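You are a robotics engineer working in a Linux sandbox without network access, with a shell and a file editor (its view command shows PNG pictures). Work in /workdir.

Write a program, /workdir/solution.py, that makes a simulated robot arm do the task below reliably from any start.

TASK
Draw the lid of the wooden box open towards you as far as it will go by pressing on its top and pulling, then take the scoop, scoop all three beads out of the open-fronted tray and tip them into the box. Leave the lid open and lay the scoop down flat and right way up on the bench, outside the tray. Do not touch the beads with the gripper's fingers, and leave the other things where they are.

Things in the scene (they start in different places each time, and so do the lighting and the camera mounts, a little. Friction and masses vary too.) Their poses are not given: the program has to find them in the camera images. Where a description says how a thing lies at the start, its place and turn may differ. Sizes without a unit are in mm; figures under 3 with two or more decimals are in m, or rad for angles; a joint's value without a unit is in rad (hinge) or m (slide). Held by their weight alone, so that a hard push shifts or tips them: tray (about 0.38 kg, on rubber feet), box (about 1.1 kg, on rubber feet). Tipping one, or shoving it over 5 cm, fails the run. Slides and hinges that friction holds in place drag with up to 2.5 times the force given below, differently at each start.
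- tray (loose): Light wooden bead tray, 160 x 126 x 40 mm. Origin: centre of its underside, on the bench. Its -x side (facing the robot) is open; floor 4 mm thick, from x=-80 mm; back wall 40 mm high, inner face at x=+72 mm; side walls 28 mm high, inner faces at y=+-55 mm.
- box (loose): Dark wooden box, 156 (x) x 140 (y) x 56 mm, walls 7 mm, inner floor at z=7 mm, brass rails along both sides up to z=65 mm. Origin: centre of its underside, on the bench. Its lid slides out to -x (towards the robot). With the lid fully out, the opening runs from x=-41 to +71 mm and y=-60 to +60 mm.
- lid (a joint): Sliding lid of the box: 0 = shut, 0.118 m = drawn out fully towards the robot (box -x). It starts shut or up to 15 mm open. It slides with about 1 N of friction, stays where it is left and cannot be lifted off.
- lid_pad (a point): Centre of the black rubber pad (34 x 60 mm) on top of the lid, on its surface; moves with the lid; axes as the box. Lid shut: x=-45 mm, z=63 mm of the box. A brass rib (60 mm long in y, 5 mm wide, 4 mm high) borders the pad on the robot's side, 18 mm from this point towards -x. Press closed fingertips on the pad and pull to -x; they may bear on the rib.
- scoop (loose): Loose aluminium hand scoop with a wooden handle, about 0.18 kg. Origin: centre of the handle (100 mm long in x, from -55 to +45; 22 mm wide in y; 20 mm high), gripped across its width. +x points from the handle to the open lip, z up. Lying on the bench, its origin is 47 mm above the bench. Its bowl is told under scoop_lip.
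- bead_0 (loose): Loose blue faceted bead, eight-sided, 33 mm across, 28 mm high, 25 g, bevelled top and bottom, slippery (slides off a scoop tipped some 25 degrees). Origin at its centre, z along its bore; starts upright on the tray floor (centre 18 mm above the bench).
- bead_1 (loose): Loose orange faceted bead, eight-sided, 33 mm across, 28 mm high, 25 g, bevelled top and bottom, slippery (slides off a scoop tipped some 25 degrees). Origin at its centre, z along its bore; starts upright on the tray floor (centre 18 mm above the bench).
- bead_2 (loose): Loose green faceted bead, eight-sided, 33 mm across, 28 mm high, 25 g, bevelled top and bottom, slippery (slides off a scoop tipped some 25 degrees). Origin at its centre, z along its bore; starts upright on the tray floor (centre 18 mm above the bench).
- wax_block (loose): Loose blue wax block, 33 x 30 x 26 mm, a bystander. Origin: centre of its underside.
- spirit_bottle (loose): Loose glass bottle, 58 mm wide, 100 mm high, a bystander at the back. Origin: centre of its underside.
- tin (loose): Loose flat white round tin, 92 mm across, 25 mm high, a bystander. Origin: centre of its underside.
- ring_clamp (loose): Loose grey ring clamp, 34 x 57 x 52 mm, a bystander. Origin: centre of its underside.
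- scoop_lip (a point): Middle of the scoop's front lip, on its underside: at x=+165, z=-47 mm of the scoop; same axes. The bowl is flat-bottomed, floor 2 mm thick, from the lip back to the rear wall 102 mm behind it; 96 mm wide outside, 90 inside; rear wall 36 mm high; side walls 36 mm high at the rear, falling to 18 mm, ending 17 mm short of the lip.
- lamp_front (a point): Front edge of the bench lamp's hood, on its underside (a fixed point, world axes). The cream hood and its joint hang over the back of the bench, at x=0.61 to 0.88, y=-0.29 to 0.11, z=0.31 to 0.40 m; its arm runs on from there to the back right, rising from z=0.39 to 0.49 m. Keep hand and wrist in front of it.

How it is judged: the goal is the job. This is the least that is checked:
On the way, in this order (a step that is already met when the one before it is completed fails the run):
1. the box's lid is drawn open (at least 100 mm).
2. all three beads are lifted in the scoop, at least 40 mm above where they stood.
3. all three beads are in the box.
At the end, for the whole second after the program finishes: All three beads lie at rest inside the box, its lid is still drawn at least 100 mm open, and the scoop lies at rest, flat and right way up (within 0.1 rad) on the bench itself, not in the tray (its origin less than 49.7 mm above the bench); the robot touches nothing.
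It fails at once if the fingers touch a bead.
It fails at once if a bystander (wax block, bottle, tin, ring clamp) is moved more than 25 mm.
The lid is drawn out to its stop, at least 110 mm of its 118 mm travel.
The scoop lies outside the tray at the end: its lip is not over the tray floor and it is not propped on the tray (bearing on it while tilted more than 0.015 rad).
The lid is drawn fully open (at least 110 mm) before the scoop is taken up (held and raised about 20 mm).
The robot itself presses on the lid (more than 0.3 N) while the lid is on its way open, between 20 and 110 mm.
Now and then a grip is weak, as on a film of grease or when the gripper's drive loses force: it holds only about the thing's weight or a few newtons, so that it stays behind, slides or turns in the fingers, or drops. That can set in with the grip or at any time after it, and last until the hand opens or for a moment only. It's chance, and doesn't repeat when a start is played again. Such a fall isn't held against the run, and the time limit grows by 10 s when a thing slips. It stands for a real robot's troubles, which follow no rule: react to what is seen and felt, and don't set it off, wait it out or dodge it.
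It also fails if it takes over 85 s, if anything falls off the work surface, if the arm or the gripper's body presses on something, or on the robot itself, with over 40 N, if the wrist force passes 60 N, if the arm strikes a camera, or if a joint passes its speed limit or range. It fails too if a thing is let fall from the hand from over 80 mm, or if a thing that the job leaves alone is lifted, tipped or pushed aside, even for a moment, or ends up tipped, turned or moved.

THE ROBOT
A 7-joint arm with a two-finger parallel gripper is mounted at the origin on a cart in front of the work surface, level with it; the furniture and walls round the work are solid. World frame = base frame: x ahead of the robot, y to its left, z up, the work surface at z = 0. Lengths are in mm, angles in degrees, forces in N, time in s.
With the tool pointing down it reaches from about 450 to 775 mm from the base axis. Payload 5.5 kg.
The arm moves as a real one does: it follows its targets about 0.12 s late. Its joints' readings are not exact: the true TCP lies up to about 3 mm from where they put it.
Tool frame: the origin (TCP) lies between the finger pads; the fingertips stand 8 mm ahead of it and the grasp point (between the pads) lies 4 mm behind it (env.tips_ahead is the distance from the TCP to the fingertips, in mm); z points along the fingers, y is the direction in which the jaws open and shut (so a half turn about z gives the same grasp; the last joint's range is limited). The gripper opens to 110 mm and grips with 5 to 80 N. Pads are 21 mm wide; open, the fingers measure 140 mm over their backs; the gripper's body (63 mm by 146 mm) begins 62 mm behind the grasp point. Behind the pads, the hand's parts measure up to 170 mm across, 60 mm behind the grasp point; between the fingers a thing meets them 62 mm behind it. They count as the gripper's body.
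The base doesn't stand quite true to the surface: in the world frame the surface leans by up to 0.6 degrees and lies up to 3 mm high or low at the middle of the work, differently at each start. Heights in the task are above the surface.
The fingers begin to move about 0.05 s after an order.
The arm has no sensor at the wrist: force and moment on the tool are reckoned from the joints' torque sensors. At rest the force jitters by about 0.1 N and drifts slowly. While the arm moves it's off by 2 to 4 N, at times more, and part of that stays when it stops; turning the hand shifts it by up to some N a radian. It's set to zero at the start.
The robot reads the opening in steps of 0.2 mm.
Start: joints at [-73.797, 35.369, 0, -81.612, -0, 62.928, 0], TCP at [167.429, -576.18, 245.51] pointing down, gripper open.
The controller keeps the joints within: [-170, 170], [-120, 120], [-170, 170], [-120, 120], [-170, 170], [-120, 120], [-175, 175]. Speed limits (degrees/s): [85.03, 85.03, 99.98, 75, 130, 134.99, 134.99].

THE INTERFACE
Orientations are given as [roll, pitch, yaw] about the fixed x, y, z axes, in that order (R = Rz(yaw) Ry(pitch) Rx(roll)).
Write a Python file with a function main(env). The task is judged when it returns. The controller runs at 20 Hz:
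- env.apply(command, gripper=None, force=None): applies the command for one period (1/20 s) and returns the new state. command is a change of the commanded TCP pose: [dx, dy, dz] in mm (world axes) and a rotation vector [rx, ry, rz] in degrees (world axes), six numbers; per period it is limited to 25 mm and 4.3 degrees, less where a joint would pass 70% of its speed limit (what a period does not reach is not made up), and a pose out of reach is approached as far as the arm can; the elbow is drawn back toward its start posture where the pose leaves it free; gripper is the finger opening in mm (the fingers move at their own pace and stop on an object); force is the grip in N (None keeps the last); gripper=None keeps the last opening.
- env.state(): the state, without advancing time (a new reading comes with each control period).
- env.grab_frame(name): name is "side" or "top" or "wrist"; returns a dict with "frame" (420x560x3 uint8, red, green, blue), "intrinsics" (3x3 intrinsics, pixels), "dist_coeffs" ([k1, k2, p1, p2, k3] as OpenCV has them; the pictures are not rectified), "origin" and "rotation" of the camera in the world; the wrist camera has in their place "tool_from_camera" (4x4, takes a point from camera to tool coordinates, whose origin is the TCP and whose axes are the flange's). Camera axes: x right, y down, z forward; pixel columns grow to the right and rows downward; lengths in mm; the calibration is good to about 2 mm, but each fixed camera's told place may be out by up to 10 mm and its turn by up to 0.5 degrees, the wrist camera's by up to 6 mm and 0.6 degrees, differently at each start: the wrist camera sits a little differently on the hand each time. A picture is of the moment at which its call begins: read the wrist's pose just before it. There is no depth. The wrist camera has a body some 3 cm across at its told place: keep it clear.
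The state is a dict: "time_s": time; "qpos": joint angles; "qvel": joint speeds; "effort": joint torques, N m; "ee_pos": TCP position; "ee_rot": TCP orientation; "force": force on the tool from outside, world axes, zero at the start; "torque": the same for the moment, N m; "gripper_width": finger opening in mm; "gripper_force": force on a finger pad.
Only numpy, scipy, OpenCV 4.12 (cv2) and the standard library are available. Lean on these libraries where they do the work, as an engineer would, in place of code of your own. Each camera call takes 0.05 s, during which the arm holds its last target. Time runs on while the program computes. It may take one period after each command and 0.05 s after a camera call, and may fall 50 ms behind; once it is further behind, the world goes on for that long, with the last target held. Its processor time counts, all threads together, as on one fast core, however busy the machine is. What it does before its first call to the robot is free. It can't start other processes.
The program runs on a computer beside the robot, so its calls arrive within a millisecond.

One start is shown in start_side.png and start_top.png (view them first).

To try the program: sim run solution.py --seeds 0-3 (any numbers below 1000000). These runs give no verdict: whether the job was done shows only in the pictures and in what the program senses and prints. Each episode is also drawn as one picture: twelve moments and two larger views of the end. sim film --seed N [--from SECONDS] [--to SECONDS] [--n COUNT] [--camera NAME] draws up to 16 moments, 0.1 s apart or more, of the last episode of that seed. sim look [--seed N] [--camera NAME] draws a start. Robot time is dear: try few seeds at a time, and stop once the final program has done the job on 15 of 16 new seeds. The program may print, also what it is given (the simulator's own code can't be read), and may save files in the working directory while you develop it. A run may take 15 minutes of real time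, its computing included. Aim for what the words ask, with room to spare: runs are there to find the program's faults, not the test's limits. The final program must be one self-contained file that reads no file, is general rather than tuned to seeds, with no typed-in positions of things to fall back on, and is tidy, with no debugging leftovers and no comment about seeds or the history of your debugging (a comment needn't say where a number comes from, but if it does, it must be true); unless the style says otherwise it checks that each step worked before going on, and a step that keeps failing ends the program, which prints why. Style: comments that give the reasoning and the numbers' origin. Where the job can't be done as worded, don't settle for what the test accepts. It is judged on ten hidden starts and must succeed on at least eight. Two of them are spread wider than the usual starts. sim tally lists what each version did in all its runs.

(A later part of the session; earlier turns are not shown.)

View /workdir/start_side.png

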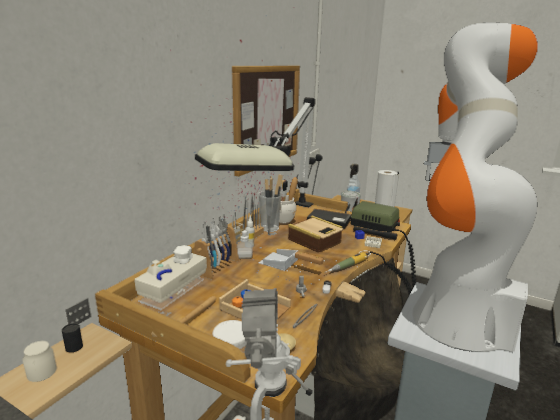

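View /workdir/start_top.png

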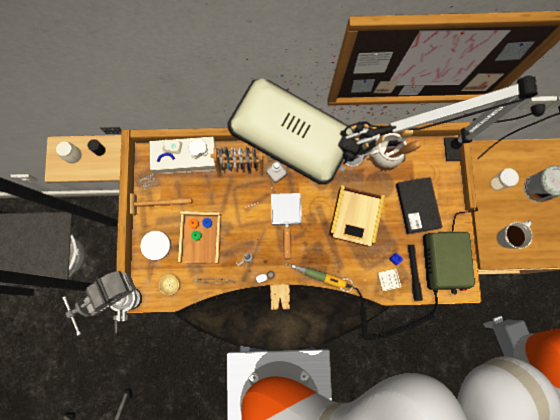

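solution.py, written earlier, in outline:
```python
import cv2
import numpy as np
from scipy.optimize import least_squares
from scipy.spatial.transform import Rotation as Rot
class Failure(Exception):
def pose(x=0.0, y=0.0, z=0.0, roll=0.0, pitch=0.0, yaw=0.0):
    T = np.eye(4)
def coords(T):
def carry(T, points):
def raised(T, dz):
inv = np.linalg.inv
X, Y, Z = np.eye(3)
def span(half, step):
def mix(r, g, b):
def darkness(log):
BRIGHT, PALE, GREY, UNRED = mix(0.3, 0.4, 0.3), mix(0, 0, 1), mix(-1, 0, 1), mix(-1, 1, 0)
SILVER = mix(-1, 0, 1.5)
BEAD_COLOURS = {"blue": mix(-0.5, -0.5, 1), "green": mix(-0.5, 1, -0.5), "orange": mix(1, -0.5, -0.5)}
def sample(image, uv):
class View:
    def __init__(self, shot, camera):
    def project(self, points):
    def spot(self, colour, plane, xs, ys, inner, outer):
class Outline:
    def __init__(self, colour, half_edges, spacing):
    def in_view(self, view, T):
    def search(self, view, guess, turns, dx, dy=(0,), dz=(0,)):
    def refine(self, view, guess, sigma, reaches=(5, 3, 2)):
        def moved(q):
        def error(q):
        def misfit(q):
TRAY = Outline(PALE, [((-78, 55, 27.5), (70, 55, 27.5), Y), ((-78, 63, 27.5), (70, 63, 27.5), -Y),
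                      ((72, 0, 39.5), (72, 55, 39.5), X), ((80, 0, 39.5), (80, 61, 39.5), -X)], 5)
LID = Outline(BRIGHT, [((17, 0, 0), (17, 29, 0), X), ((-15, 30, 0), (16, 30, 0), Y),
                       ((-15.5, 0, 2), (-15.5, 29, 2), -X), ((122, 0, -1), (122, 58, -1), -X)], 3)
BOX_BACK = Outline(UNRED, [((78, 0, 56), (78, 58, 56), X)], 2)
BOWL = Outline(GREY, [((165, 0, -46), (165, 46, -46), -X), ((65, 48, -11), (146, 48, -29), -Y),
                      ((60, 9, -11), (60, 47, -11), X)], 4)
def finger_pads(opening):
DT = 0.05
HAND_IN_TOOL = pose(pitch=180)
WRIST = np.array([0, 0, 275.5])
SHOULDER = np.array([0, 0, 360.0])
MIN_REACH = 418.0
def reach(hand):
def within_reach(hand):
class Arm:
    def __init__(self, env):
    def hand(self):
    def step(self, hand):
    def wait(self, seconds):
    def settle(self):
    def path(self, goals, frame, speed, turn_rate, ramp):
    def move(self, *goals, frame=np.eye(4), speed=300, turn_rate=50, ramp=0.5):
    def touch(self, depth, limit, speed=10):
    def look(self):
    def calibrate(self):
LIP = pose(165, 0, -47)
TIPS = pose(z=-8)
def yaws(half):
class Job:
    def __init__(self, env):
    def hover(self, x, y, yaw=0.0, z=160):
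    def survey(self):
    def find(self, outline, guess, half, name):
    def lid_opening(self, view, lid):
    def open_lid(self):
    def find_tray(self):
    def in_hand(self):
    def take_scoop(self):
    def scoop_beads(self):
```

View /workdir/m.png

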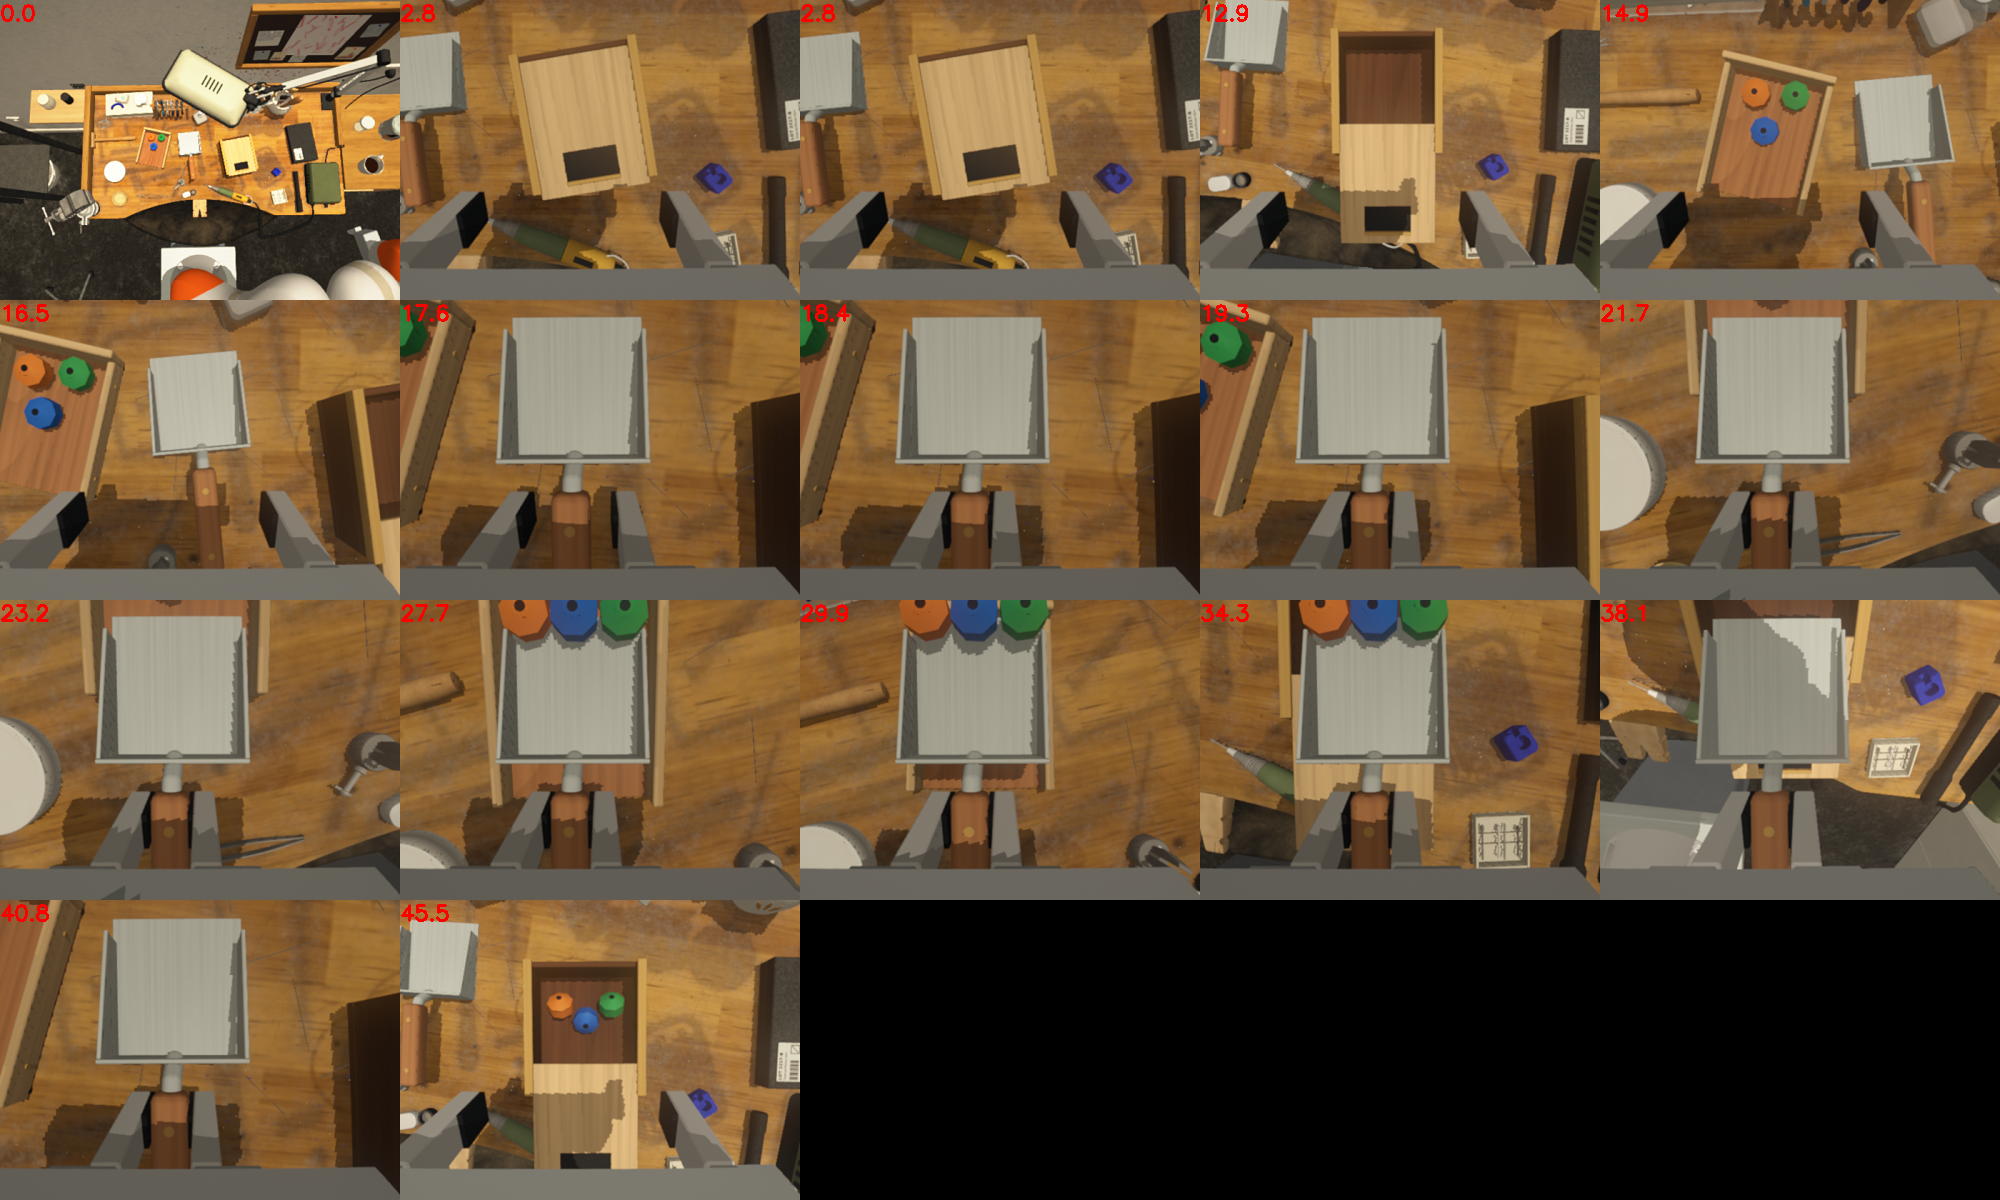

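```bash
cd /workdir; python3 - <<'E'
import pickle,numpy as np,cv2
from solution import *
np.set_printoptions(precision=1,suppress=True,linewidth=200)
log,shots=pickle.load(open('d/r_341090.pkl','rb'))
for s,c,n in log[::2]:
    if 29.9<s['time_s']<33.5: print('%.2f'%s['time_s'],s['ee_pos'],s['qpos'],s['qvel'],c[:3])
fix=pose(2.54,-3.85,-0.58,-0.17,0.01,-0.16)
for i in (9,10,11,12):
    f=shots[i];hand=pose(*f['state']['ee_pos'],*f['state']['ee_rot'])@HAND_IN_TOOL
    v=View(f,hand@fix@inv(HAND_IN_TOOL)@f['tool_from_camera'])
E
sim film --seed 1 --from 23.5 --to 29.5 --n 12 --camera wrist
```

```text
30.02 [519.  207.5  86.9] [  42.9   41.3  -18.3 -108.    -8.7   17.1   52.2] [-0.1 -0.1  0.1 -0.  -0.4  0.2  0.3] [0.  0.  0.3]
30.12 [519.  207.5  87.4] [  42.9   41.2  -18.3 -108.    -8.7   17.1   52.2] [-0.1 -1.5  0.2 -0.1 -0.5  1.4  0. ] [0.  0.  1.5]
30.22 [519.  207.5  89.9] [  42.9   40.9  -18.2 -108.    -8.8   17.4   52.2] [-0.  -5.   0.1 -0.2 -0.9  4.7 -0.6] [0.  0.  3.7]
30.32 [518.9 207.4  96. ] [  42.9   40.2  -18.2 -108.    -8.9   18.1   52.1] [  0.  -10.5  -0.   -0.3  -1.5   9.8  -1.8] [-0.1 -0.2  6.1]
30.42 [518.8 207.1 106.6] [  42.9   38.8  -18.2 -108.1   -9.1   19.3   51.8] [ -0.9 -16.    0.2  -1.1  -2.4  13.7  -3.7] [-0.4 -1.2  7.4]
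30.52 [518.2 205.1 120.2] [  42.7   37.   -18.2 -108.3   -9.4   20.7   51.3] [ -3.6 -19.6   1.   -4.   -3.1  12.9  -7.3] [-1.1 -3.4  6.6]
30.62 [516.5 199.5 133.6] [  42.1   35.   -18.  -109.    -9.7   21.7   50.3] [ -8.8 -20.5   2.6 -10.   -4.2   6.1 -12.1] [-2.  -6.2  4.3]
30.72 [513.1 188.8 143.5] [  40.9   33.   -17.6 -110.4  -10.2   21.8   48.8] [-15.6 -19.4   4.7 -17.   -4.3  -3.5 -18.6] [-2.8 -8.8  2. ]
30.82 [508.2 172.9 148.9] [  38.9   31.2  -17.  -112.3  -10.6   21.    46.6] [-23.4 -17.4   7.4 -21.8  -4.  -11.9 -25.4] [ -2.6 -10.2   0.5]
30.92 [503.  153.6 151. ] [  36.2   29.6  -16.1 -114.6  -11.    19.6   43.7] [-31.4 -14.7  11.4 -21.5  -3.1 -15.3 -31.4] [ -1.5 -10.4   0.1]
31.02 [499.4 133.2 151.6] [  32.6   28.3  -14.7 -116.5  -11.2   18.1   40.3] [-39.  -11.3  16.  -16.7  -1.  -14.1 -36.8] [  0.1 -10.2   0.1]
31.12 [498.5 112.8 151.7] [  28.4   27.3  -12.9 -117.8  -11.2   16.9   36.4] [-46.1  -7.7  21.1 -10.3   1.1 -11.1 -41.5] [  1.5 -10.2   0.1]
31.22 [500.4  92.5 151.9] [  23.4   26.7  -10.5 -118.6  -11.    15.9   32. ] [-52.5  -4.6  25.9  -4.8   3.   -8.  -45.4] [  2.1 -10.6   0.1]
31.32 [504.   71.6 152. ] [  17.9   26.3   -7.7 -118.9  -10.6   15.2   27.3] [-57.4  -2.5  29.5  -1.8   4.1  -5.6 -48.3] [  1.9 -11.2   0.1]
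31.42 [507.6  50.2 152. ] [  12.1   26.1   -4.7 -119.   -10.1   14.7   22.4] [-59.1  -1.4  31.2  -0.6   4.5  -4.  -48.4] [  1.2 -12.    0.1]
31.52 [510.1  28.6 152.1] [   6.1   26.    -1.5 -119.    -9.7   14.4   17.5] [-59.4  -0.7  31.9  -0.5   4.6  -2.6 -47.9] [  0.3 -12.6   0.1]
31.62 [511.1   7.1 152.2] [   0.2   26.     1.7 -119.1   -9.2   14.2   12.8] [-59.5  -0.1  32.1  -0.7   4.6  -1.5 -47.4] [ -0.6 -13.    0.1]
31.72 [510.6 -14.4 152.3] [  -5.8   26.     4.9 -119.2   -8.8   14.1    8. ] [-59.5   0.4  32.2  -1.    4.6  -0.5 -46.9] [ -1.6 -13.3   0.1]
31.82 [508.5 -35.8 152.3] [ -11.7   26.1    8.1 -119.3   -8.3   14.1    3.3] [-59.5   0.8  32.2  -1.4   4.5   0.4 -46.5] [ -2.7 -13.4   0.1]
31.92 [504.8 -57.1 152.3] [ -17.7   26.2   11.4 -119.5   -7.8   14.2   -1.3] [-59.4   1.2  32.   -1.9   4.3   1.4 -46.4] [ -3.7 -13.3   0.1]
32.02 [499.5 -78.1 152.4] [ -23.6   26.3   14.6 -119.7   -7.4   14.4   -6. ] [-59.4   1.7  31.8  -2.3   4.1   2.5 -46.2] [ -4.7 -12.9   0.1]
32.12 [492.9 -98.9 152.5] [ -29.6   26.5   17.7 -119.9   -7.    14.8  -10.6] [-59.4   2.8  31.4  -1.1   3.8   4.7 -46.5] [ -5.6 -12.3   0.1]
32.22 [ 485.6 -119.9  152.7] [ -35.5   26.9   20.8 -119.9   -6.7   15.4  -15.3] [-59.4   3.7  30.7   0.    3.4   6.8 -47. ] [ -6.3 -11.5  -0. ]
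32.32 [ 476.8 -140.9  152.9] [ -41.5   27.3   23.9 -119.9   -6.3   16.1  -20.1] [-58.8   4.5  29.2  -0.    2.7   9.  -47.4] [-6.6 -9.7 -0.5]
32.42 [ 465.9 -161.   152.4] [ -46.9   27.7   26.5 -119.9   -6.2   17.2  -24.6] [-48.    4.6  21.    0.    0.1  11.1 -40. ] [-6.3 -6.7 -1.5]
32.52 [ 454.4 -176.6  150.3] [ -50.7   28.1   27.9 -119.9   -6.4   18.3  -27.8] [-25.3   3.6   6.2  -0.   -3.1  11.9 -24.5] [-5.3 -3.3 -2.5]
32.62 [ 443.8 -185.6  146.2] [ -52.    28.4   27.7 -119.9   -6.8   19.5  -29.5] [-1.5  2.3 -8.1  0.  -5.6 11.1 -7.9] [-3.8 -0.5 -2.9]
32.72 [ 435.5 -188.4  140.8] [ -51.2   28.6   26.4 -119.9   -7.3   20.5  -29.7] [ 14.3   1.7 -16.6   0.   -4.4   9.2   1.9] [-2.2  0.8 -2.4]
32.82 [ 429.9 -187.7  135.7] [ -49.6   28.8   24.7 -119.9   -7.6   21.3  -29.3] [ 16.6   1.4 -15.2   0.2  -3.    6.3   5.5] [-1.   0.7 -1.3]
32.92 [ 427.  -186.2  132.5] [ -48.2   28.9   23.5 -119.9   -7.9   21.8  -28.8] [10.9  0.7 -9.7  0.4 -0.1  3.1  2.6] [-0.3  0.2 -0.4]
33.02 [ 426.  -185.5  131.1] [ -47.4   28.9   22.8 -119.9   -7.8   22.   -28.7] [ 4.7  0.  -4.4  0.1  1.4  1.  -0.2] [-0.  0. -0.]
33.12 [ 425.6 -185.3  130.7] [ -47.1   28.9   22.5 -119.8   -7.6   22.   -28.9] [ 1.6 -0.1 -1.7 -0.   1.3  0.1 -1. ] [0. 0. 0.]
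33.22 [ 425.6 -185.3  130.6] [ -47.    28.9   22.4 -119.8   -7.5   22.   -28.9] [ 0.3 -0.  -0.5 -0.   0.2  0.  -0.2] [0. 0. 0.]
33.32 [ 427.5 -186.4  130.5] [ -46.9   29.1   22.3 -119.5   -7.5   22.2  -28.9] [ 1.8  4.7 -1.2  9.1 -0.9  3.9  0.1] [-0.1 -0.2 -0. ]
33.42 [ 430.5 -188.6  130.6] [ -46.9   29.4   22.3 -118.9   -7.6   22.5  -29. ] [-1.8  1.5  0.5  2.3 -0.1  1.4 -2.3] [-0.7 -1.3 -0. ]
picture: /workdir/pics/part_0_1.png
```

View /workdir/pics/part_0_1.png

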